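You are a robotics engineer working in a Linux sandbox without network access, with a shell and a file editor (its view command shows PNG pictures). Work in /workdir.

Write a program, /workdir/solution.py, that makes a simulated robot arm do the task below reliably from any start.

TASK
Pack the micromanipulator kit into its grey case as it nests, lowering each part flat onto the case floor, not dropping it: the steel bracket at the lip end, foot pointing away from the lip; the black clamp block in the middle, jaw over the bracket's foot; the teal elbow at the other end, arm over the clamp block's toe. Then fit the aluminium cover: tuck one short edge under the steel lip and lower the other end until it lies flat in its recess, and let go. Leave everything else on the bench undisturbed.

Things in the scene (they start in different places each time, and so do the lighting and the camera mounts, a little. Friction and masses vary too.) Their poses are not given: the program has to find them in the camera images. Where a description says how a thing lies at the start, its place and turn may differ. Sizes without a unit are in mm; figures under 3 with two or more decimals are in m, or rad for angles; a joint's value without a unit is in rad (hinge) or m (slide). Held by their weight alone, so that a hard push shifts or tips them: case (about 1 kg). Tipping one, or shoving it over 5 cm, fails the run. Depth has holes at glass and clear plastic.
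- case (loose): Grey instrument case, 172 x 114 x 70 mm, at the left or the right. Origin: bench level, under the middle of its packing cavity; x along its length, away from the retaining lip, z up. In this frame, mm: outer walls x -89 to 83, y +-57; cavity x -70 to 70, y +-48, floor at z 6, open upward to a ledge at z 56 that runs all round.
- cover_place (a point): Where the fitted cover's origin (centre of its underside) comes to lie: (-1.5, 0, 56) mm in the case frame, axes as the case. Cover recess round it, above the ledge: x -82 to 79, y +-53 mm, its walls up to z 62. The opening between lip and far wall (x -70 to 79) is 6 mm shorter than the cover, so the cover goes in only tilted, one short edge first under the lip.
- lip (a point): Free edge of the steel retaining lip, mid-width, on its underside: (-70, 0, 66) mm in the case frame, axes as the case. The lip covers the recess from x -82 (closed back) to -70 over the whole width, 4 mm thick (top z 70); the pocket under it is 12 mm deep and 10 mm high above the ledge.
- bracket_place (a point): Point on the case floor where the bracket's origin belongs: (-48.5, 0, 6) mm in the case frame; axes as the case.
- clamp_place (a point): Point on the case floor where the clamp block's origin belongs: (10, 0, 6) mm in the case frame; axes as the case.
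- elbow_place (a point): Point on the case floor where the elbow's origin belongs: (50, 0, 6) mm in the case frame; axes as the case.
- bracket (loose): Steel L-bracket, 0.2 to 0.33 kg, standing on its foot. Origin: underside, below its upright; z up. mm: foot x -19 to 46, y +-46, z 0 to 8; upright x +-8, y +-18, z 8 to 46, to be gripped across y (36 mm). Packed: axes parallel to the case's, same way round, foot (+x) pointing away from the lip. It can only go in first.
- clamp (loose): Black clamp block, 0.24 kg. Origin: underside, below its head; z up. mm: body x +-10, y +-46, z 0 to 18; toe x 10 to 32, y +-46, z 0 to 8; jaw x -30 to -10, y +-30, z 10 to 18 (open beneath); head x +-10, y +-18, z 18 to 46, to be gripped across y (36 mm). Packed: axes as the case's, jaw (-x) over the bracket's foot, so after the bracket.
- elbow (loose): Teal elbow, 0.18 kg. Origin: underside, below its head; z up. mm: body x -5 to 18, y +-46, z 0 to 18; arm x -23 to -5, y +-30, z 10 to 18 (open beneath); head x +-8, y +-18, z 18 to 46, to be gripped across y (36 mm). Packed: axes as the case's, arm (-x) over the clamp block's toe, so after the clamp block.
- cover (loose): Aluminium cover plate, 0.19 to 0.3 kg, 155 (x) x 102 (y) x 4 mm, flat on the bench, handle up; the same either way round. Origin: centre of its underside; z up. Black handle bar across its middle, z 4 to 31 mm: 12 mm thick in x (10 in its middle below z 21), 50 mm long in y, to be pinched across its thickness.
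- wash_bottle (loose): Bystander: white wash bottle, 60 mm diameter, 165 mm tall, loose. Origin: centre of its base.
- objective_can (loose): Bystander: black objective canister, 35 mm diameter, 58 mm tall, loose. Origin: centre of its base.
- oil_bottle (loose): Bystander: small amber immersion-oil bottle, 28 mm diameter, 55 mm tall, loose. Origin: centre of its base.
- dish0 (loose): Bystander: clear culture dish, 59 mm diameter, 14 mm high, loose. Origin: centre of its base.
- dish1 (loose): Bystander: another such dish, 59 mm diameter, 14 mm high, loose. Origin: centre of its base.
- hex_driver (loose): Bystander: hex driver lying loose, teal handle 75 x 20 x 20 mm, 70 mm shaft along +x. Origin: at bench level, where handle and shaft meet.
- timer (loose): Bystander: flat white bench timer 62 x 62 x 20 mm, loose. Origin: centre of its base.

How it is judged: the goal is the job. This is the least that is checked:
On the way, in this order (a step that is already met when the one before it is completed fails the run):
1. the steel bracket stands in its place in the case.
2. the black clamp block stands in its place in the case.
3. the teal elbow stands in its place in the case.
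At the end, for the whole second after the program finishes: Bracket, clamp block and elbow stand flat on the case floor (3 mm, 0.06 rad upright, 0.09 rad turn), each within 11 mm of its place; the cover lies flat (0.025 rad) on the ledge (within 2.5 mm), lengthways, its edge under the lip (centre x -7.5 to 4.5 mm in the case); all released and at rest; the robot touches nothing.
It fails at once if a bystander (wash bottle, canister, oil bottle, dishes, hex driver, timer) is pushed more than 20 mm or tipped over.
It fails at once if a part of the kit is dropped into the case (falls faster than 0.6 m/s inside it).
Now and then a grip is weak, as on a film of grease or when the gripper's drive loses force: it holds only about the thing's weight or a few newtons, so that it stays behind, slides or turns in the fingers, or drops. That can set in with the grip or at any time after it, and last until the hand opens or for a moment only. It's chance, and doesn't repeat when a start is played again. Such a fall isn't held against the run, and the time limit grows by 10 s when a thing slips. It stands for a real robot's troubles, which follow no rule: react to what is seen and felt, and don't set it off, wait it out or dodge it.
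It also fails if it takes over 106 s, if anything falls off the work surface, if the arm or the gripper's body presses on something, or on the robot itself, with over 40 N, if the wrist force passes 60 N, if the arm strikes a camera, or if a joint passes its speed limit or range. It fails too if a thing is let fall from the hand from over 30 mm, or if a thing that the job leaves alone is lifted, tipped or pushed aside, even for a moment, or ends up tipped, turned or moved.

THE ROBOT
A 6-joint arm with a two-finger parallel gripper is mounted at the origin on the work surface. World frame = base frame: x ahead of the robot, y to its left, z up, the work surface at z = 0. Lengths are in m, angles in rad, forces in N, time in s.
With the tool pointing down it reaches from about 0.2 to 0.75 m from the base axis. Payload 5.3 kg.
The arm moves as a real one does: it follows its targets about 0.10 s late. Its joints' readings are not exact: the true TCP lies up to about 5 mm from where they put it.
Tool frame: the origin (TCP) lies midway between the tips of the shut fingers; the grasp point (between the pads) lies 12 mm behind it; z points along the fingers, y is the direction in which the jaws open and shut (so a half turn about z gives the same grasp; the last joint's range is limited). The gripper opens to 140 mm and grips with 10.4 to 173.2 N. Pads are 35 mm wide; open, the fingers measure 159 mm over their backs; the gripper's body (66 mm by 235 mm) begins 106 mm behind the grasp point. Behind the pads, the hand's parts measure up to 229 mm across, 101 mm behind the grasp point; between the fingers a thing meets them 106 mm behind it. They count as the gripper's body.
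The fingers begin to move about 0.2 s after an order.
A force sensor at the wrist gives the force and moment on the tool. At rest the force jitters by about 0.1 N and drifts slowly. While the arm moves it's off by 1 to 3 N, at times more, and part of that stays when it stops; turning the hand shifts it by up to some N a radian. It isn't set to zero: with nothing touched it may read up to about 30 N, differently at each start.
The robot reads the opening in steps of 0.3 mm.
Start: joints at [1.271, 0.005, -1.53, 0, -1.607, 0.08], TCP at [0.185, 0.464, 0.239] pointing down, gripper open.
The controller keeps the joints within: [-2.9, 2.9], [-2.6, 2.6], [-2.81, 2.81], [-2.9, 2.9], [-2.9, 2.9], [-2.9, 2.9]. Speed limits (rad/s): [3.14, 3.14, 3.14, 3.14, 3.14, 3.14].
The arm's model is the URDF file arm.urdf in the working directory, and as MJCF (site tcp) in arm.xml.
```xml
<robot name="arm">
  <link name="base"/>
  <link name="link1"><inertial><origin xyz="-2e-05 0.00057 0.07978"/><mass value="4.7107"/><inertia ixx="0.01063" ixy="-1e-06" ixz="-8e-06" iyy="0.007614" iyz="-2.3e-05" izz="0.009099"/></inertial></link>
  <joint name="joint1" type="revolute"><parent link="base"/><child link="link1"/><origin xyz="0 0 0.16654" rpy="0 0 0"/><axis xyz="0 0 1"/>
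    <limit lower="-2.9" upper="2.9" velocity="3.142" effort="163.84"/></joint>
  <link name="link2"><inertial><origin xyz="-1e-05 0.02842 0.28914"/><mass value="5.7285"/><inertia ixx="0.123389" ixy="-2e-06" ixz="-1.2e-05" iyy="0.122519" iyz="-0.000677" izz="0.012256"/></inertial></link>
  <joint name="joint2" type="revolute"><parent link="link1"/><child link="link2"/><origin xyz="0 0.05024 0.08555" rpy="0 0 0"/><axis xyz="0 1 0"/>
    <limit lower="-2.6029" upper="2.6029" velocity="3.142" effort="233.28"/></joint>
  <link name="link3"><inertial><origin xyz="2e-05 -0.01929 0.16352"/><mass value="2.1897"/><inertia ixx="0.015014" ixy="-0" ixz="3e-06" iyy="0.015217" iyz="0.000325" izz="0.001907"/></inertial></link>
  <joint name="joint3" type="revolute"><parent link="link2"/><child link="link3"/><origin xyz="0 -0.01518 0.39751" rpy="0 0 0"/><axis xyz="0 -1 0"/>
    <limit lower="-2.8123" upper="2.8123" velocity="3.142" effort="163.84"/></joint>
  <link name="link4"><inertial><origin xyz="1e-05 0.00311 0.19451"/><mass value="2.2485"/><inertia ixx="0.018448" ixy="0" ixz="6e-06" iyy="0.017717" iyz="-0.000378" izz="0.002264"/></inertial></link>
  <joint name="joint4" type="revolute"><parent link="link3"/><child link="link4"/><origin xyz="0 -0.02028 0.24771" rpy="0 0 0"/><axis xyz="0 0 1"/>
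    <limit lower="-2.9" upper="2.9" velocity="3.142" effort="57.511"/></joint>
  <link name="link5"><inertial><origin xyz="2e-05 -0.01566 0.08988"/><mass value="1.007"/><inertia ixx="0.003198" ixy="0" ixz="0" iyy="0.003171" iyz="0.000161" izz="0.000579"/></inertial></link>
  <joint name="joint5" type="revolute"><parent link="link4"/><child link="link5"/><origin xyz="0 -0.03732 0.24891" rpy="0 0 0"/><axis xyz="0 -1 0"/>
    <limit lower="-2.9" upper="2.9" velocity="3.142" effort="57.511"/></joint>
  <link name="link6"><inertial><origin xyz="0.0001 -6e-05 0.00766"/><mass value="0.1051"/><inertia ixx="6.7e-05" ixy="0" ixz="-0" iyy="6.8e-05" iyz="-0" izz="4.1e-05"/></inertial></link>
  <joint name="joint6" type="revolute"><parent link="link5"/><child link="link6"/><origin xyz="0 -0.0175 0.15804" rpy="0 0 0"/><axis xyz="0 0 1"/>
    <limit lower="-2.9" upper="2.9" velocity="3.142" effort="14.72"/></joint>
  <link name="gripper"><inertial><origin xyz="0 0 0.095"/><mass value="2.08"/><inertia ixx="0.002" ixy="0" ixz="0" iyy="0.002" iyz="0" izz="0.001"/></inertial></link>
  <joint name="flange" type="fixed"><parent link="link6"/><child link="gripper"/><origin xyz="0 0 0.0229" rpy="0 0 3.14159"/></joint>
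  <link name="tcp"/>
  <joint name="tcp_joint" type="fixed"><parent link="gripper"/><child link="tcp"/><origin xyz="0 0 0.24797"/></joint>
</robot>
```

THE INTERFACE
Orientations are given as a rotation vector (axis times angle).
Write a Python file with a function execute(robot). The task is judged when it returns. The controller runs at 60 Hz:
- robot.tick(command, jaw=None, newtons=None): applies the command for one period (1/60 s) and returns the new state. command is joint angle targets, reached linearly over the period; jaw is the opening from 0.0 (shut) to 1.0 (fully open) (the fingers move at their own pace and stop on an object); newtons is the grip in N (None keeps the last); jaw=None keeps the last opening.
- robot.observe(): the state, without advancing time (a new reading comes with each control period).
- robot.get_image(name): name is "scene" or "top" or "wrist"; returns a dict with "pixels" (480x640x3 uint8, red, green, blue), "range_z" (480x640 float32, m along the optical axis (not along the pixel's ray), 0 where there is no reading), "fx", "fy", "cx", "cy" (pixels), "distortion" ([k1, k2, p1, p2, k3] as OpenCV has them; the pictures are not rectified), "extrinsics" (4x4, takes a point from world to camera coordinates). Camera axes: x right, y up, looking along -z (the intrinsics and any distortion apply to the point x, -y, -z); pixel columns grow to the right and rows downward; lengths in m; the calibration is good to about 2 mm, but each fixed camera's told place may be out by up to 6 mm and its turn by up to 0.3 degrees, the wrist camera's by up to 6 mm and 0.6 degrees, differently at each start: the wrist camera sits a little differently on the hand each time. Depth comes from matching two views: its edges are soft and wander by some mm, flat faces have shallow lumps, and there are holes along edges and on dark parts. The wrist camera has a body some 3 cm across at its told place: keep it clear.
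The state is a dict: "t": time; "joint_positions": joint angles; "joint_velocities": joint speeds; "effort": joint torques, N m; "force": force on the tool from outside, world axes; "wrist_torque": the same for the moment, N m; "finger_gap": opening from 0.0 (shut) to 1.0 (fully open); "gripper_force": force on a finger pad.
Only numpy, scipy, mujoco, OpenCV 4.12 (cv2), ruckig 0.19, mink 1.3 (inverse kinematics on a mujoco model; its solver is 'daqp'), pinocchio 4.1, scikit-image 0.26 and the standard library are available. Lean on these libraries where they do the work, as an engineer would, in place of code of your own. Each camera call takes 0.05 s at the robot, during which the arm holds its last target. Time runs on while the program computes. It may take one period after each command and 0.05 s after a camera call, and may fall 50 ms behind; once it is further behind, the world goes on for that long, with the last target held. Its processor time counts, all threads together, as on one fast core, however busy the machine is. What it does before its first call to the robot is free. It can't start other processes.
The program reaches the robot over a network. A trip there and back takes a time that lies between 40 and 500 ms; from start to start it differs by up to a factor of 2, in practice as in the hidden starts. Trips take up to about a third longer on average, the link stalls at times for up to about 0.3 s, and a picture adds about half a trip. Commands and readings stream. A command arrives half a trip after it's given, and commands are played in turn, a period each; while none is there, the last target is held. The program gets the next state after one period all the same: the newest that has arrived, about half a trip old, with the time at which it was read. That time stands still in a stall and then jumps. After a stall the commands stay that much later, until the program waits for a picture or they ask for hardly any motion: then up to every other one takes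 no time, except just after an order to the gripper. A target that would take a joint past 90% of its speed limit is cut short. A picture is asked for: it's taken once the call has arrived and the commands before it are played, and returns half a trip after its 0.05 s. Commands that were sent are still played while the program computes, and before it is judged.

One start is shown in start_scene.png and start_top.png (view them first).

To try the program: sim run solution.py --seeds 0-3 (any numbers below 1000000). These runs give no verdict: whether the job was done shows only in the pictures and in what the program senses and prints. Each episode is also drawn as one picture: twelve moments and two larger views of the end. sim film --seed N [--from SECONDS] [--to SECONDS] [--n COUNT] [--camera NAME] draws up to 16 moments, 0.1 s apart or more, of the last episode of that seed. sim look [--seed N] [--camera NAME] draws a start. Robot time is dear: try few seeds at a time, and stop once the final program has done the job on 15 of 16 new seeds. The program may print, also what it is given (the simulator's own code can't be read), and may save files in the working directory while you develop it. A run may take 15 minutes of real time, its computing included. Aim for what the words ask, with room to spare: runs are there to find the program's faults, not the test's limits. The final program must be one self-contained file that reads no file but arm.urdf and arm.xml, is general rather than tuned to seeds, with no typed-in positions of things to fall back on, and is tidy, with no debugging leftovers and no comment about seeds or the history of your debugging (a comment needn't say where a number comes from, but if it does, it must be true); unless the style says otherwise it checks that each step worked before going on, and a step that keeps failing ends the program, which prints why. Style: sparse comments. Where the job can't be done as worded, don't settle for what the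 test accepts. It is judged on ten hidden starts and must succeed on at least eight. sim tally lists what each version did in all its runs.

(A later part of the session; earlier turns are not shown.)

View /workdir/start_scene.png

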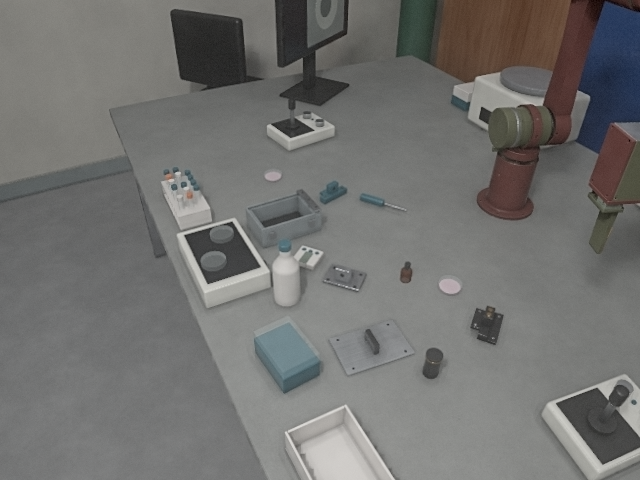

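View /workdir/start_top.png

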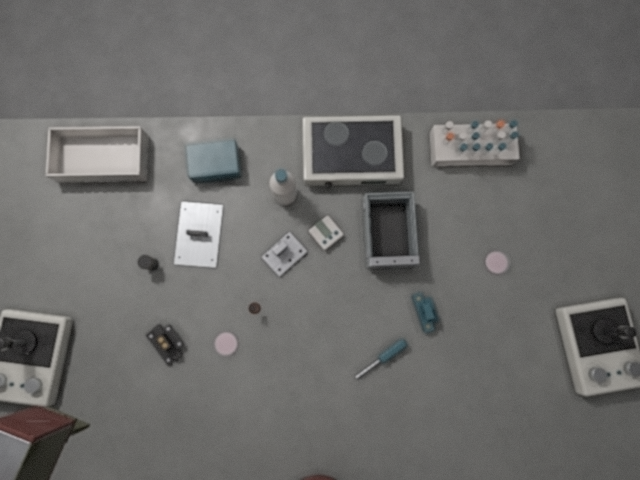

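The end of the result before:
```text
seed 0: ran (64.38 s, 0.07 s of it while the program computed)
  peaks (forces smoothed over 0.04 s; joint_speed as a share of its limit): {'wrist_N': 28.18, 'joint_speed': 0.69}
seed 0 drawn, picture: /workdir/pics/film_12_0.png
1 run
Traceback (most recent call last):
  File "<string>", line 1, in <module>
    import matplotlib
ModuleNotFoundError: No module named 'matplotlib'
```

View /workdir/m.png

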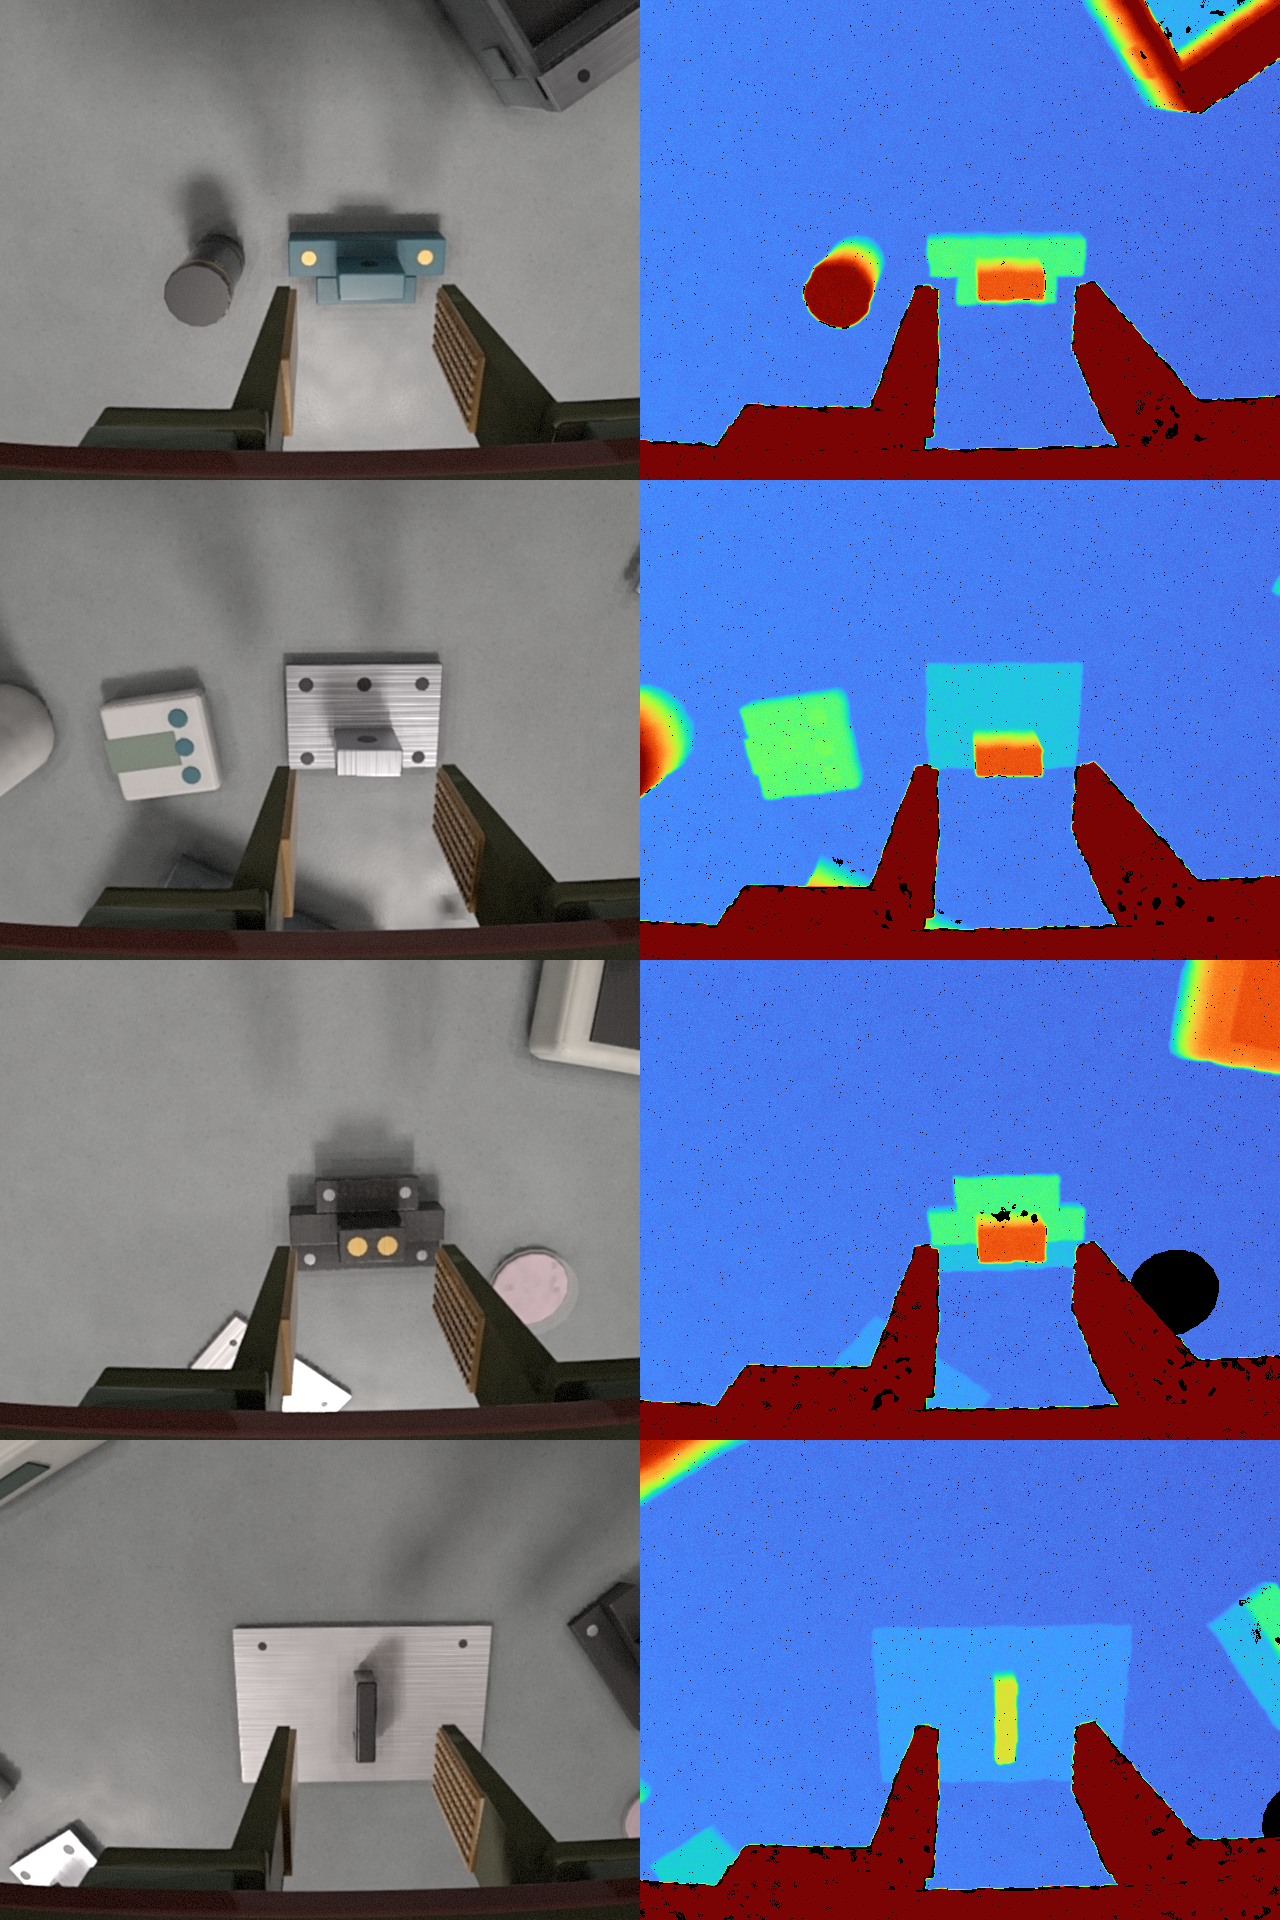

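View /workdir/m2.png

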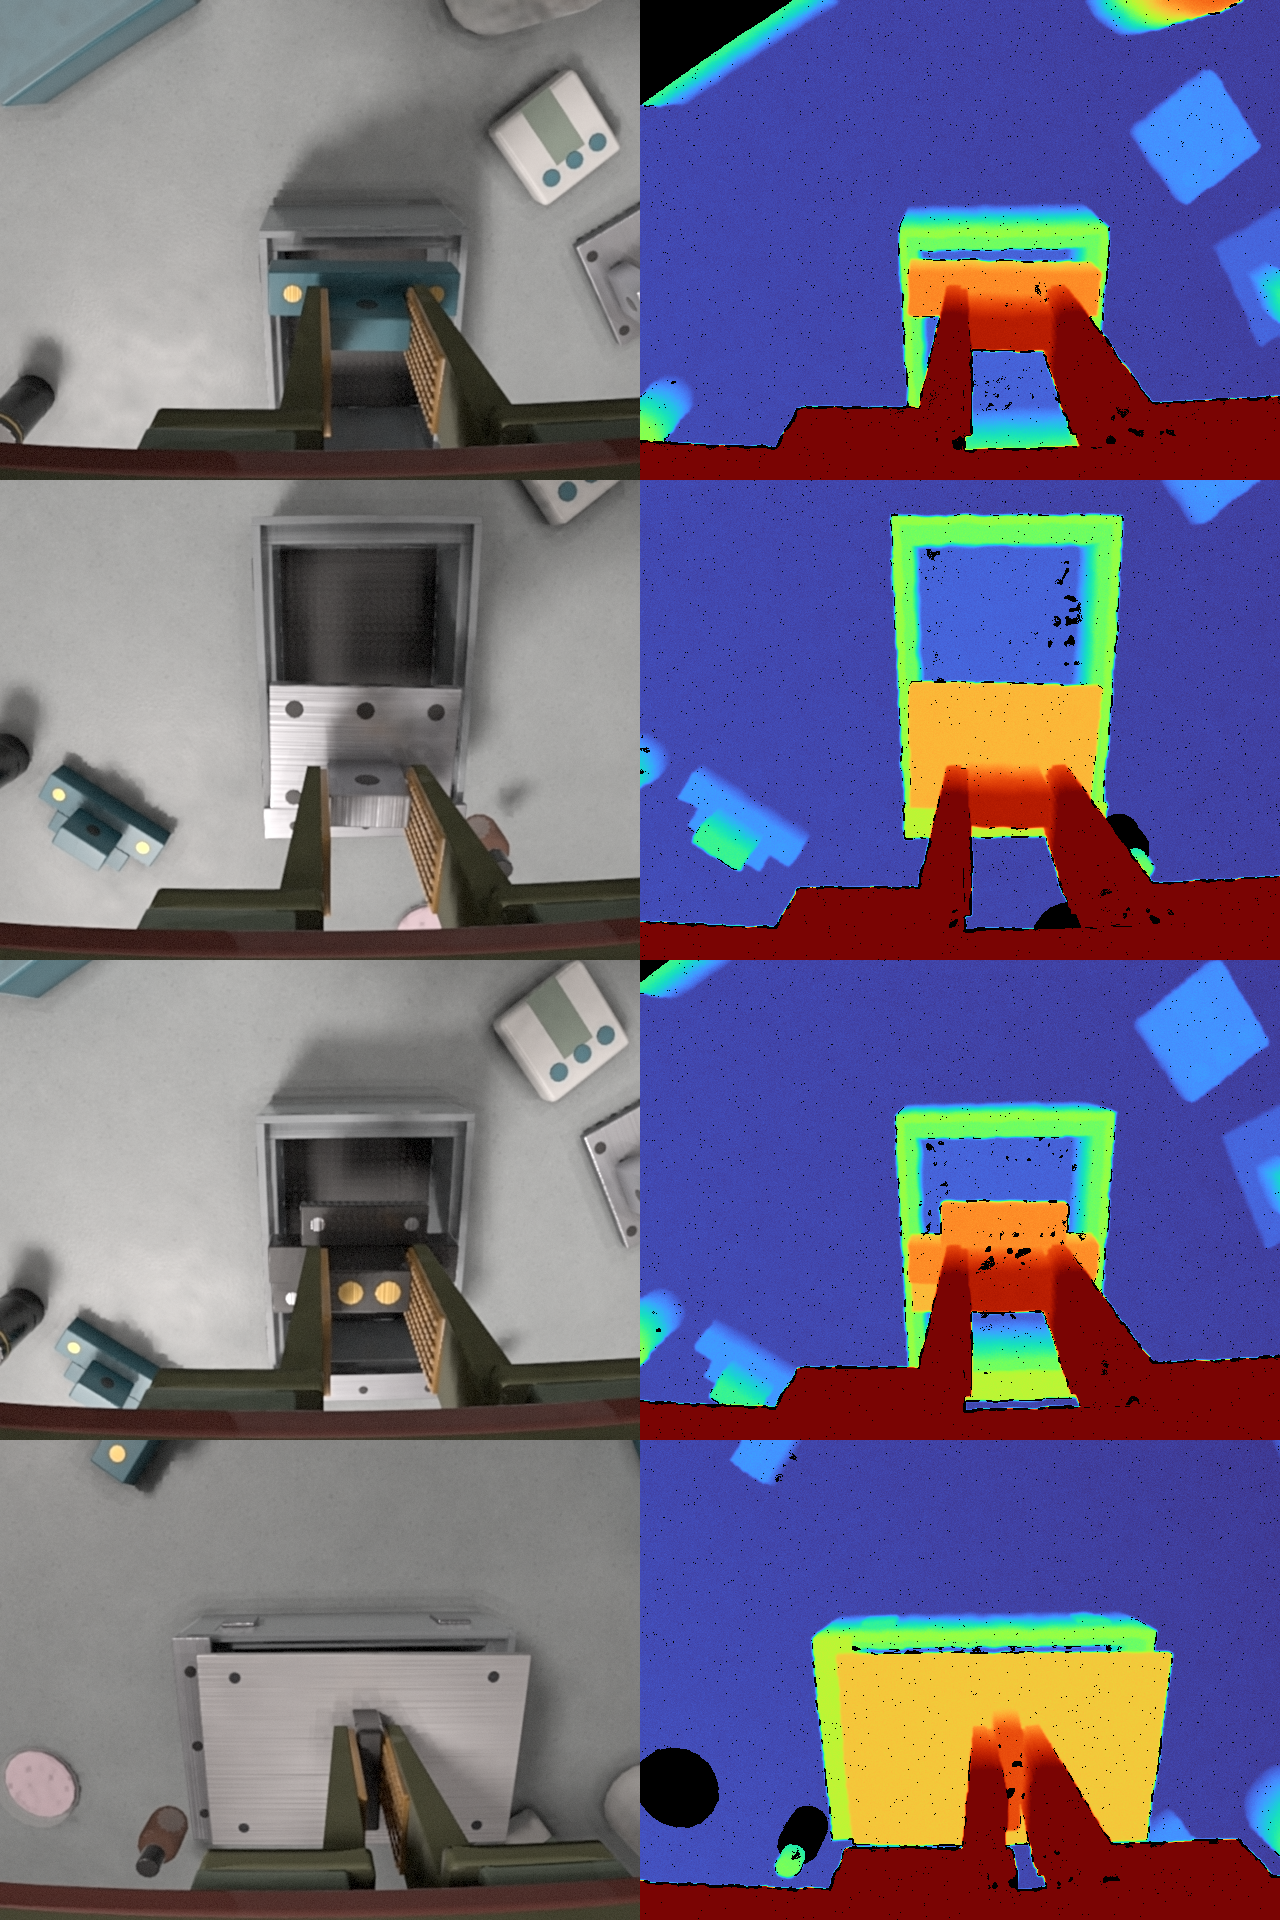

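```bash
cd /workdir; cat > dev/v3.py <<'E'
from util import *
np.set_printoptions(precision=2,suppress=True,linewidth=200)
log,ims=pickle.load(open('data/c2.pkl','rb'))
for t,im,s,k in ims:
    T=fk(s['joint_positions']);C=fk(log[k-1][0]); E=np.linalg.inv(T)@np.linalg.inv(im['extrinsics'])
    print(t,round(s['t'],2),(T-C)[:3,3]*1000,E[:3,3]*1000,s['force'],s['wrist_torque'],round(s['finger_gap']*140,1),s['gripper_force'])
k0=[k for t,im,s,k in ims if t=='bracket_low'][0]
k1=[k for t,im,s,k in ims if t=='clamp_hover'][0]
for k in range(k0,k1-100,5):
    q,s,_=log[k]; T=fk(s['joint_positions']);C=fk(q); print(k,round(s['t'],2),C[:3,3]*1000,(T-C)[:3,3]*1000,s['force'],s['wrist_torque'],round(s['finger_gap']*140,1),round(s['gripper_force'],1))
print(np.median(np.diff([l[2] for l in log])))
E
python dev/v3.py
```

```text
start 0.57 [-0.01  0.    0.  ] [  97.91  -18.78 -209.17] [  6.45  12.4  -21.03] [ 0.3  -0.39 -0.13] 140.0 0.0
case 2.79 [-0.47  0.59  0.11] [  97.73  -18.61 -209.43] [  9.98   7.49 -21.44] [ 0.09 -0.2  -0.03] 62.9 0.0
elbow_hover 4.72 [0.03 0.13 0.09] [  98.01  -18.88 -209.41] [  8.43   5.01 -21.01] [ 0.1  -0.08  0.02] 62.9 0.0
elbow_low 6.12 [-0.11  0.06 -0.21] [  97.9   -18.79 -209.18] [  8.66   5.08 -21.1 ] [ 0.1  -0.1   0.02] 62.9 0.0
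elbow_grip 7.77 [-0.05  0.13 -0.21] [  97.91  -18.79 -209.18] [  8.56   5.19 -20.58] [ 0.1  -0.05  0.03] 35.8 30.000112652778625
elbow_case 10.7 [ 0.08 -0.21 -0.13] [  97.94  -18.81 -209.26] [ 10.16   7.34 -22.61] [ 0.08 -0.19 -0.04] 35.8 29.999772906303406
bracket_hover 18.98 [0.27 0.67 0.41] [  97.82  -18.76 -209.57] [  7.15   3.94 -21.21] [ 0.13 -0.03  0.05] 62.9 0.0
bracket_low 20.41 [-0.03 -0.06 -0.16] [  97.92  -18.79 -209.18] [  7.04   4.44 -20.78] [ 0.16 -0.03  0.05] 62.9 0.0
bracket_grip 22.03 [ 0.02 -0.05 -0.19] [  97.92  -18.79 -209.18] [  7.3    4.21 -21.36] [ 0.11 -0.02  0.05] 35.8 30.00026375055313
bracket_case 25.18 [-0.01  0.03  0.01] [  97.93  -18.81 -209.33] [  9.88   7.33 -24.1 ] [ 0.1  -0.17 -0.03] 35.8 29.998998641967773
clamp_hover 33.85 [-0.19 -0.65  1.03] [  97.98  -18.86 -209.55] [  7.86   4.2  -20.76] [ 0.16 -0.05  0.04] 62.9 0.0
clamp_low 35.28 [-0.04  0.03 -0.24] [  97.91  -18.79 -209.2 ] [  7.67   4.41 -21.11] [ 0.14 -0.04  0.04] 62.9 0.0
clamp_grip 36.92 [-0.03  0.04 -0.24] [  97.92  -18.79 -209.2 ] [  7.37   4.1  -20.86] [0.09 0.04 0.05] 35.8 30.000013411045074
clamp_case 40.6 [-0.1   0.07 -0.16] [  97.93  -18.8  -209.23] [  9.93   7.76 -23.18] [ 0.09 -0.21 -0.02] 35.8 29.994640052318573
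cover_hover 49.28 [ 0.25 -0.19  0.55] [  97.86  -18.69 -209.81] [  9.73   7.47 -20.69] [ 0.08 -0.19 -0.02] 62.9 0.0
cover_low 50.73 [-0.01 -0.04 -0.14] [  97.91  -18.78 -209.18] [  9.93   7.41 -20.81] [ 0.1  -0.2  -0.02] 62.9 0.0
cover_grip 52.47 [ 0.01 -0.01 -0.14] [  97.91  -18.79 -209.18] [ 10.21   7.44 -21.26] [ 0.1  -0.22 -0.02] 11.8 29.999965075403452
cover_case 56.17 [-0.02 -0.03 -0.13] [  97.92  -18.77 -209.22] [  6.4   12.47 -23.07] [ 0.3  -0.37 -0.13] 11.8 29.999925177544355
1111 20.43 [510. -17.  26.] [-0.02 -0.06 -0.16] [  7.11   4.28 -20.89] [ 0.17 -0.02  0.05] 62.9 0.0
1116 20.49 [510. -17.  26.] [-0.03 -0.06 -0.16] [  7.06   4.32 -20.85] [ 0.17 -0.03  0.04] 62.9 0.0
1121 20.58 [510. -17.  26.] [-0.04 -0.06 -0.17] [  7.13   4.39 -20.79] [ 0.16 -0.03  0.05] 62.9 0.0
1126 20.68 [510. -17.  26.] [-0.03 -0.07 -0.16] [  7.19   4.33 -20.85] [ 0.15 -0.04  0.06] 62.9 0.0
1131 20.75 [510. -17.  26.] [-0.04 -0.06 -0.16] [  7.2    4.32 -20.79] [ 0.16 -0.04  0.05] 61.8 0.0
1136 20.84 [510. -17.  26.] [-0.13 -0.07 -0.2 ] [  4.09   3.88 -22.11] [0.11 0.35 0.03] 42.4 0.2
1141 20.93 [510. -17.  26.] [ 0.02 -0.05 -0.19] [  7.29   4.13 -21.36] [ 0.1  -0.05  0.05] 35.8 30.0
1146 20.99 [510. -17.  26.] [ 0.04 -0.06 -0.18] [  7.24   4.14 -21.47] [ 0.1  -0.03  0.05] 35.8 30.0
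1151 21.09 [510. -17.  26.] [ 0.03 -0.06 -0.18] [  7.31   4.12 -21.44] [ 0.1  -0.02  0.05] 35.8 30.0
1156 21.18 [510. -17.  26.] [ 0.02 -0.06 -0.19] [  7.18   4.13 -21.42] [ 0.1  -0.03  0.06] 35.8 30.0
1161 21.25 [510. -17.  26.] [ 0.02 -0.07 -0.2 ] [  7.26   4.14 -21.51] [ 0.11 -0.03  0.05] 35.8 30.0
1166 21.34 [510. -17.  26.] [ 0.02 -0.06 -0.19] [  7.26   4.12 -21.47] [ 0.11 -0.03  0.05] 35.8 30.0
1171 21.42 [510. -17.  26.] [ 0.02 -0.07 -0.2 ] [  7.21   4.2  -21.43] [ 0.11 -0.02  0.05] 35.8 30.0
1176 21.51 [510. -17.  26.] [ 0.02 -0.08 -0.19] [  7.21   4.22 -21.47] [ 0.11 -0.03  0.06] 35.8 30.0
1181 21.59 [510. -17.  26.] [ 0.01 -0.07 -0.2 ] [  7.27   4.1  -21.5 ] [ 0.1  -0.04  0.05] 35.8 30.0
1186 21.67 [510. -17.  26.] [ 0.03 -0.06 -0.18] [  7.29   4.19 -21.48] [ 0.11 -0.03  0.04] 35.8 30.0
1191 21.75 [510. -17.  26.] [ 0.03 -0.05 -0.18] [  7.23   4.31 -21.49] [ 0.1  -0.04  0.05] 35.8 30.0
1196 22.07 [510.   -17.    26.06] [ 0.02 -0.06 -0.25] [  7.24   4.18 -21.45] [ 0.1  -0.03  0.04] 35.8 30.0
1201 22.15 [510.   -17.    28.64] [ 0.04 -0.07 -2.82] [  7.17   4.24 -21.46] [ 0.11 -0.03  0.05] 35.8 30.0
1206 22.15 [510.   -17.    37.67] [  0.04  -0.07 -11.85] [  7.17   4.24 -21.46] [ 0.11 -0.03  0.05] 35.8 30.0
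1211 22.15 [510.   -17.    53.64] [  0.04  -0.07 -27.82] [  7.17   4.24 -21.46] [ 0.11 -0.03  0.05] 35.8 30.0
1216 22.41 [510.   -17.    75.33] [  0.02  -0.07 -49.52] [  7.33   4.21 -21.46] [ 0.11 -0.03  0.05] 35.8 30.0
1221 22.49 [510.   -17.    97.69] [  0.03  -0.06 -71.87] [  7.28   4.21 -21.48] [ 0.11 -0.03  0.04] 35.8 30.0
1226 22.56 [510.   -17.   115.24] [ -0.23  -0.06 -89.37] [  9.92   4.17 -25.96] [ 0.18 -0.49  0.06] 35.8 30.0
1231 22.65 [510.   -17.   125.88] [ -3.86  -0.23 -92.97] [  4.42   4.08 -27.21] [0.17 0.17 0.06] 35.8 30.0
1236 22.74 [510.   -17.   129.76] [ -3.49  -0.21 -78.57] [  6.27   4.49 -24.1 ] [ 0.2  -0.06  0.05] 35.8 30.0
1241 22.82 [510.   -16.99 130.  ] [ -2.54  -0.18 -57.01] [  7.97   5.52 -24.87] [ 0.2  -0.05  0.06] 35.8 30.0
1246 22.9 [510.05 -15.33 130.  ] [ -1.73  -1.8  -37.35] [  6.87   5.63 -22.17] [ 0.19 -0.05  0.05] 35.8 30.0
1251 22.99 [510.29  -7.69 130.  ] [ -1.24  -9.42 -18.66] [  5.16   5.01 -22.4 ] [ 0.17 -0.06  0.05] 35.8 30.0
1256 23.07 [510.74   6.91 130.  ] [ -1.62 -24.    -9.26] [  6.09   4.32 -20.44] [ 0.19 -0.03  0.05] 35.8 30.0
1261 23.15 [511.39  28.24 130.  ] [ -2.22 -45.34  -4.32] [  7.11   4.68 -22.97] [ 0.2  -0.04  0.05] 35.8 30.0
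1266 23.24 [512.16  53.06 130.  ] [ -3.05 -70.1   -2.77] [  6.56   2.13 -23.85] [-0.11  0.    0.03] 35.8 30.0
1271 23.32 [512.93  78.08 130.  ] [ -3.68 -91.75  -2.17] [  6.98   1.55 -24.49] [-0.17 -0.01  0.04] 35.8 30.0
1276 23.41 [513.7  103.09 130.  ] [  -3.75 -104.77   -1.54] [  7.71   1.45 -23.91] [-0.16 -0.02  0.02] 35.8 30.0
1281 23.48 [514.47 128.11 130.  ] [  -3.77 -115.75   -0.64] [  7.52   0.9  -25.12] [-0.12 -0.02  0.02] 35.8 30.0
1286 23.57 [515.2 152.  130. ] [  -2.89 -114.66    1.93] [ 10.3    4.37 -23.52] [ 0.03 -0.03  0.02] 35.8 30.0
1291 23.64 [515.77 170.37 130.  ] [  -2.17 -110.64    3.29] [  7.61   6.42 -25.68] [ 0.1  -0.06  0.02] 35.8 30.0
1296 23.74 [516.12 181.8  130.  ] [ -1.39 -91.87   3.91] [  8.44   6.63 -23.16] [ 0.12 -0.06  0.03] 35.8 30.0
1301 23.81 [516.26 186.36 130.  ] [ -0.83 -76.37   4.06] [ 12.14   6.49 -24.86] [ 0.11 -0.09  0.  ] 35.8 30.0
1306 23.9 [516.28 186.76 130.  ] [  0.1  -49.62   4.2 ] [ 10.71   7.93 -24.41] [ 0.25 -0.1  -0.  ] 35.8 30.0
1311 23.99 [516.28 186.76 129.44] [  0.88 -26.47   4.83] [  9.27   8.78 -23.98] [ 0.38 -0.13  0.01] 35.8 30.0
1316 24.06 [516.28 186.76 126.9 ] [  1.23 -14.27   7.37] [  9.02  10.45 -25.57] [ 0.41 -0.13 -0.  ] 35.8 30.0
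1321 24.06 [516.28 186.76 122.13] [  1.23 -14.27  12.14] [  9.02  10.45 -25.57] [ 0.41 -0.13 -0.  ] 35.8 30.0
1326 24.06 [516.28 186.76 116.33] [  1.23 -14.27  17.94] [  9.02  10.45 -25.57] [ 0.41 -0.13 -0.  ] 35.8 30.0
1331 24.32 [516.28 186.76 111.41] [ 0.73 -1.31 20.74] [  9.81   7.26 -23.69] [ 0.11 -0.16 -0.03] 35.8 30.0
1336 24.39 [516.28 186.76 108.68] [ 0.41 -1.12 22.42] [  9.63   7.36 -23.99] [ 0.09 -0.15 -0.03] 35.8 30.0
1341 24.49 [516.28 186.76 108.01] [ 0.01 -0.9  21.8 ] [  9.51   7.11 -23.96] [ 0.1  -0.15 -0.04] 35.8 30.0
1346 24.57 [516.28 186.76 108.  ] [ 0.19 -0.56 20.13] [ 10.06   7.63 -21.43] [ 0.08 -0.13 -0.03] 35.8 30.0
1351 24.66 [516.28 186.76 108.  ] [ 1.13  0.17 14.07] [  9.81   8.47 -23.16] [ 0.12 -0.21 -0.03] 35.8 30.0
1356 24.73 [516.28 186.76 108.  ] [0.77 0.15 8.15] [  8.77   7.17 -24.66] [ 0.1  -0.16 -0.03] 35.8 30.0
1361 24.82 [516.28 186.76 108.  ] [0.17 0.01 2.85] [  9.71   7.59 -25.98] [ 0.09 -0.16 -0.04] 35.8 30.0
1366 24.9 [516.28 186.76 108.  ] [-0.03 -0.03  0.87] [  9.55   7.62 -24.88] [ 0.08 -0.14 -0.03] 35.8 30.0
1371 25.25 [516.28 186.76 108.33] [-0.03  0.01 -0.39] [ 10.03   7.2  -24.13] [ 0.1  -0.17 -0.03] 35.8 30.0
1376 25.32 [516.28 186.76 111.61] [-0.05  0.01 -3.72] [  9.88   7.4  -24.1 ] [ 0.11 -0.17 -0.03] 35.8 30.0
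1381 25.42 [516.28 186.76 118.53] [ -0.05  -0.   -10.66] [  9.98   7.51 -24.07] [ 0.1  -0.17 -0.03] 35.8 30.0
1386 25.49 [516.28 186.76 125.69] [ -0.05   0.   -17.82] [ 10.03   7.54 -24.13] [ 0.09 -0.17 -0.02] 35.8 30.0
1391 25.58 [516.28 186.76 129.5 ] [ -0.57  -0.23 -20.79] [ 11.2    7.02 -26.54] [ 0.11 -0.22 -0.03] 35.8 30.0
1396 25.67 [516.28 186.76 130.  ] [ -1.8   -0.78 -16.21] [  8.27   7.37 -24.52] [ 0.06 -0.09 -0.04] 35.8 30.0
1401 25.74 [516.25 185.8  130.  ] [ -1.41   0.35 -10.06] [  9.14   7.79 -22.71] [ 0.11 -0.19 -0.03] 35.8 30.0
1406 25.83 [516.05 179.53 130.  ] [-0.36  6.99 -4.59] [ 10.29   7.32 -22.76] [ 0.12 -0.21 -0.02] 35.8 30.0
1411 25.91 [515.65 166.33 130.  ] [ 0.27 20.3  -2.73] [ 10.26   7.65 -23.66] [ 0.12 -0.22 -0.03] 35.8 30.0
1416 25.99 [515.03 146.24 130.  ] [ 1.01 40.08 -1.14] [  8.25   9.29 -24.3 ] [ 0.35 -0.06 -0.  ] 35.8 30.0
1421 26.07 [514.27 121.71 130.  ] [ 3.6  59.65  1.95] [ 10.07   9.55 -22.06] [ 0.5  -0.25 -0.  ] 35.8 30.0
1426 26.17 [513.5   96.69 130.  ] [ 4.35 69.8   3.23] [ 10.49   9.31 -25.95] [ 0.45 -0.15  0.01] 35.8 30.0
1431 26.23 [512.73  71.67 130.  ] [ 4.4  78.5   3.39] [  9.12   8.13 -24.07] [ 0.32 -0.13  0.01] 35.8 30.0
1436 26.33 [511.96  46.65 130.  ] [ 3.95 74.42  3.49] [ 10.79   4.74 -23.57] [ 0.13 -0.1   0.  ] 35.8 30.0
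1441 26.41 [511.21  22.24 130.  ] [ 3.84 76.1   3.57] [ 11.16   3.97 -24.04] [ 0.11 -0.08  0.01] 35.8 30.0
1446 26.49 [510.6    2.51 130.  ] [ 3.55 70.59  3.63] [  9.37   6.04 -22.14] [ 0.12 -0.07  0.02] 35.8 30.0
1451 26.58 [510.21 -10.31 130.  ] [ 3.06 55.76  3.67] [  8.89   3.14 -23.31] [ 0.07 -0.03  0.02] 35.8 30.0
1456 26.66 [510.03 -16.19 130.  ] [ 2.61 40.38  3.7 ] [  7.57   6.3  -22.82] [-0.07 -0.02  0.01] 35.8 30.0
1461 26.74 [510. -17. 130.] [ 2.01 22.14  3.69] [  6.07   0.95 -24.32] [-0.15 -0.02  0.04] 35.8 30.0
1466 26.83 [510.   -17.   129.36] [1.55 8.77 4.29] [  4.65   1.91 -25.14] [-0.15 -0.01  0.01] 35.8 30.0
1471 26.92 [510.   -17.   125.19] [0.91 3.38 8.04] [  7.24   3.54 -24.32] [ 0.   -0.03  0.04] 35.8 30.0
1476 26.92 [510.   -17.   116.39] [ 0.91  3.38 16.84] [  7.24   3.54 -24.32] [ 0.   -0.03  0.04] 35.8 30.0
1481 26.92 [510. -17. 103.] [ 0.91  3.38 30.22] [  7.24   3.54 -24.32] [ 0.   -0.03  0.04] 35.8 30.0
1486 27.16 [510.   -17.    86.67] [-0.09  1.02 42.89] [  7.09   3.94 -24.25] [ 0.19 -0.02  0.06] 35.8 30.0
1491 27.25 [510. -17.  70.] [-0.05  0.68 58.98] [  7.13   4.09 -23.43] [0.19 0.   0.05] 35.8 30.0
1496 27.32 [510.  -17.   54.1] [ 0.4   0.44 72.52] [  7.71   5.01 -23.12] [ 0.19 -0.03  0.05] 35.8 30.0
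1501 27.41 [510.   -17.    41.88] [ 1.03  0.28 78.41] [  6.99   3.96 -21.57] [ 0.18 -0.02  0.06] 35.8 30.0
1506 27.5 [510.   -17.    34.29] [ 1.36  0.16 72.37] [  7.56   5.43 -21.  ] [ 0.2  -0.    0.06] 35.8 30.0
1511 27.57 [510.   -17.    31.26] [ 1.19  0.11 61.07] [  6.62   5.23 -23.4 ] [0.19 0.01 0.05] 35.8 30.0
1516 27.66 [510. -17.  31.] [ 1.06  0.06 44.67] [  7.11   5.05 -23.85] [0.18 0.01 0.06] 35.8 30.0
1521 27.75 [510. -17.  31.] [ 0.88  0.03 27.29] [  6.73   4.16 -24.07] [ 0.19 -0.01  0.05] 35.8 30.0
1526 27.83 [510. -17.  31.] [ 0.66  0.01 14.87] [  6.75   5.09 -25.09] [0.2  0.02 0.05] 35.8 30.0
1531 27.91 [510. -17.  31.] [ 0.53 -0.    7.15] [  8.35   3.09 -25.79] [ 0.19 -0.01  0.05] 35.8 30.0
1536 28.0 [510. -17.  31.] [ 0.38 -0.01  2.49] [  7.19   4.25 -24.9 ] [0.19 0.   0.05] 35.8 30.0
1541 28.08 [510. -17.  31.] [ 0.45 -0.01  1.32] [  7.62   4.19 -23.93] [ 0.18 -0.04  0.05] 35.8 30.0
1546 28.17 [510.   -17.    30.93] [ 0.37 -0.02  0.93] [  7.4    4.59 -24.11] [ 0.2  -0.01  0.05] 35.8 30.0
1551 28.25 [510.   -17.    30.69] [ 0.26 -0.01  0.86] [  6.95   4.17 -24.29] [ 0.19 -0.02  0.05] 35.8 30.0
1556 28.32 [510.   -17.    30.26] [ 0.18 -0.01  1.09] [  6.94   4.41 -24.03] [ 0.19 -0.02  0.05] 35.8 30.0
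1561 28.42 [510.   -17.    29.67] [ 0.21 -0.02  1.43] [  6.93   4.27 -23.74] [ 0.2  -0.01  0.05] 35.8 30.0
1566 28.42 [510. -17.  29.] [ 0.21 -0.02  2.1 ] [  6.93   4.27 -23.74] [ 0.2  -0.01  0.05] 35.8 30.0
1571 28.42 [510.   -17.    28.33] [ 0.21 -0.02  2.76] [  6.93   4.27 -23.74] [ 0.2  -0.01  0.05] 35.8 30.0
1576 28.42 [510.   -17.    27.67] [ 0.21 -0.02  3.43] [  6.93   4.27 -23.74] [ 0.2  -0.01  0.05] 35.8 30.0
1581 28.73 [510. -17.  27.] [-0.06 -0.03  2.98] [  7.41   4.56 -24.12] [ 0.2  -0.03  0.05] 35.8 30.0
1586 28.83 [510.   -17.    26.33] [ 0.   -0.04  3.59] [  7.33   4.32 -24.07] [ 0.19 -0.03  0.05] 35.8 30.0
1591 28.92 [510.   -17.    25.67] [ 0.11 -0.03  3.91] [  7.42   4.32 -23.88] [ 0.19 -0.05  0.05] 35.8 30.0
1596 28.99 [510. -17.  25.] [ 0.03 -0.02  3.84] [  7.53   4.25 -23.83] [ 0.19 -0.02  0.05] 35.8 30.0
1601 29.08 [510.   -17.    24.33] [-0.04 -0.04  3.67] [  7.2    4.31 -23.92] [ 0.19 -0.02  0.05] 35.8 30.0
1606 29.16 [510.   -17.    23.67] [-0.07 -0.03  3.71] [  7.59   3.78 -23.78] [ 0.17 -0.01  0.05] 35.8 30.0
1611 29.25 [510. -17.  23.] [-0.04 -0.04  3.66] [  6.95   4.03 -24.12] [ 0.18 -0.03  0.05] 35.8 30.0
1616 29.33 [510.   -17.    22.33] [-0.03 -0.03  3.68] [  7.29   4.22 -23.67] [ 0.19 -0.03  0.05] 35.8 30.0
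1621 29.42 [510.   -17.    21.93] [ 0.08 -0.05  3.86] [  5.43   4.15 -15.85] [0.14 0.47 0.03] 35.8 30.0
1626 29.5 [510.   -17.    21.93] [ 0.45 -0.04  3.83] [  4.32   4.46 -10.73] [0.07 0.83 0.01] 35.8 30.0
1631 29.58 [510.   -17.    21.93] [ 0.78 -0.04  3.82] [ 3.08  4.38 -6.1 ] [ 0.04  1.16 -0.  ] 35.8 30.0
1636 29.67 [510.   -17.    21.93] [ 1.11 -0.04  3.81] [ 2.45  4.15 -1.68] [ 0.01  1.47 -0.02] 35.8 30.0
1641 29.75 [510.   -17.    21.93] [ 1.41 -0.01  3.77] [1.56 4.54 3.54] [-0.03  1.8  -0.02] 35.8 30.1
1646 29.82 [510.   -17.    21.93] [ 1.68 -0.02  3.76] [1.04 4.58 6.48] [-0.08  2.   -0.03] 35.8 30.1
1651 29.92 [510.   -17.    21.93] [ 1.83 -0.01  3.76] [0.9  4.33 6.37] [-0.09  2.05 -0.02] 35.8 30.1
1656 29.99 [510.   -17.    21.93] [ 1.84 -0.02  3.77] [0.86 4.31 6.41] [-0.12  2.05 -0.03] 35.8 30.1
1661 30.08 [510.   -17.    21.93] [ 1.84 -0.01  3.75] [0.88 4.17 6.42] [-0.11  2.06 -0.04] 35.8 30.1
1666 30.15 [510.   -17.    21.93] [ 1.85 -0.01  3.76] [0.8  4.13 6.54] [-0.11  2.06 -0.03] 35.8 30.1
1671 30.15 [510.   -17.    21.93] [ 1.85 -0.01  3.76] [0.8  4.13 6.54] [-0.11  2.06 -0.03] 35.8 30.1
1676 30.33 [510.   -17.    21.93] [1.05 0.01 1.12] [  7.07   4.2  -21.34] [ 0.17 -0.01  0.05] 55.2 0.0
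1681 30.42 [510.   -17.    21.93] [ 0.28 -0.02  0.25] [  7.49   4.08 -21.3 ] [ 0.15 -0.02  0.05] 61.8 0.0
1686 30.5 [510.   -17.    21.93] [ 0.06 -0.03 -0.05] [  7.46   4.26 -21.12] [ 0.15 -0.03  0.04] 62.9 0.0
1691 30.58 [510.   -17.    21.93] [ 0.02 -0.04 -0.14] [  7.4    4.03 -21.03] [ 0.16 -0.03  0.05] 62.9 0.0
1696 30.67 [510.   -17.    21.93] [-0.   -0.04 -0.16] [  7.39   4.13 -20.93] [ 0.16 -0.04  0.06] 62.9 0.0
1701 30.74 [510.   -17.    22.43] [-0.01 -0.03 -0.68] [  7.3    4.25 -20.95] [ 0.15 -0.03  0.05] 62.9 0.0
1706 30.83 [510.   -17.    27.35] [-0.   -0.04 -5.6 ] [  7.46   4.22 -20.91] [ 0.16 -0.04  0.05] 62.9 0.0
1711 30.92 [510.   -17.    39.16] [ -0.01  -0.05 -17.41] [  7.4    4.16 -20.89] [ 0.16 -0.05  0.05] 62.9 0.0
1716 30.98 [510.   -17.    57.84] [ -0.01  -0.04 -36.09] [  7.42   4.14 -20.86] [ 0.16 -0.04  0.05] 62.9 0.0
1721 31.07 [510.  -17.   80.9] [ -2.32  -0.15 -57.51] [  6.02   3.93 -24.97] [0.16 0.02 0.04] 62.9 0.0
1726 31.17 [510.   -17.   102.74] [ -4.06  -0.22 -66.04] [  6.55   4.62 -24.31] [ 0.16 -0.01  0.04] 62.9 0.0
1731 31.24 [510.   -17.   118.58] [ -3.38  -0.2  -64.19] [  8.     5.72 -22.65] [ 0.17 -0.06  0.05] 62.9 0.0
1736 31.32 [510.   -17.   127.47] [ -2.51  -0.15 -52.57] [  8.29   3.83 -21.55] [ 0.15 -0.04  0.05] 62.9 0.0
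1741 31.41 [510.   -17.   129.95] [ -1.49  -0.1  -31.86] [  6.93   3.43 -18.48] [ 0.16 -0.06  0.05] 62.9 0.0
1746 31.5 [510.   -17.35 130.  ] [ -1.     0.27 -15.8 ] [  5.98   4.91 -18.63] [ 0.15 -0.06  0.04] 62.9 0.0
1751 31.58 [510.04 -23.48 130.  ] [-1.06  6.39 -7.6 ] [  6.44   4.18 -19.69] [ 0.15 -0.04  0.04] 62.9 0.0
1756 31.67 [510.16 -40.84 130.  ] [-1.09 23.76 -4.29] [  7.59   4.39 -20.39] [ 0.16 -0.04  0.04] 62.9 0.0
1761 31.74 [510.36 -69.78 130.  ] [-1.25 51.6  -3.1 ] [  6.95   7.12 -20.63] [ 0.37 -0.03  0.05] 62.9 0.0
1766 31.82 [ 510.63 -108.68  130.  ] [-1.25 84.09 -2.17] [  8.43   8.35 -21.3 ] [ 0.53 -0.03  0.05] 62.9 0.0
1771 31.82 [ 510.92 -150.33  130.  ] [ -1.54 125.75  -2.17] [  8.43   8.35 -21.3 ] [ 0.53 -0.03  0.05] 62.9 0.0
0.0012758325000001847
```

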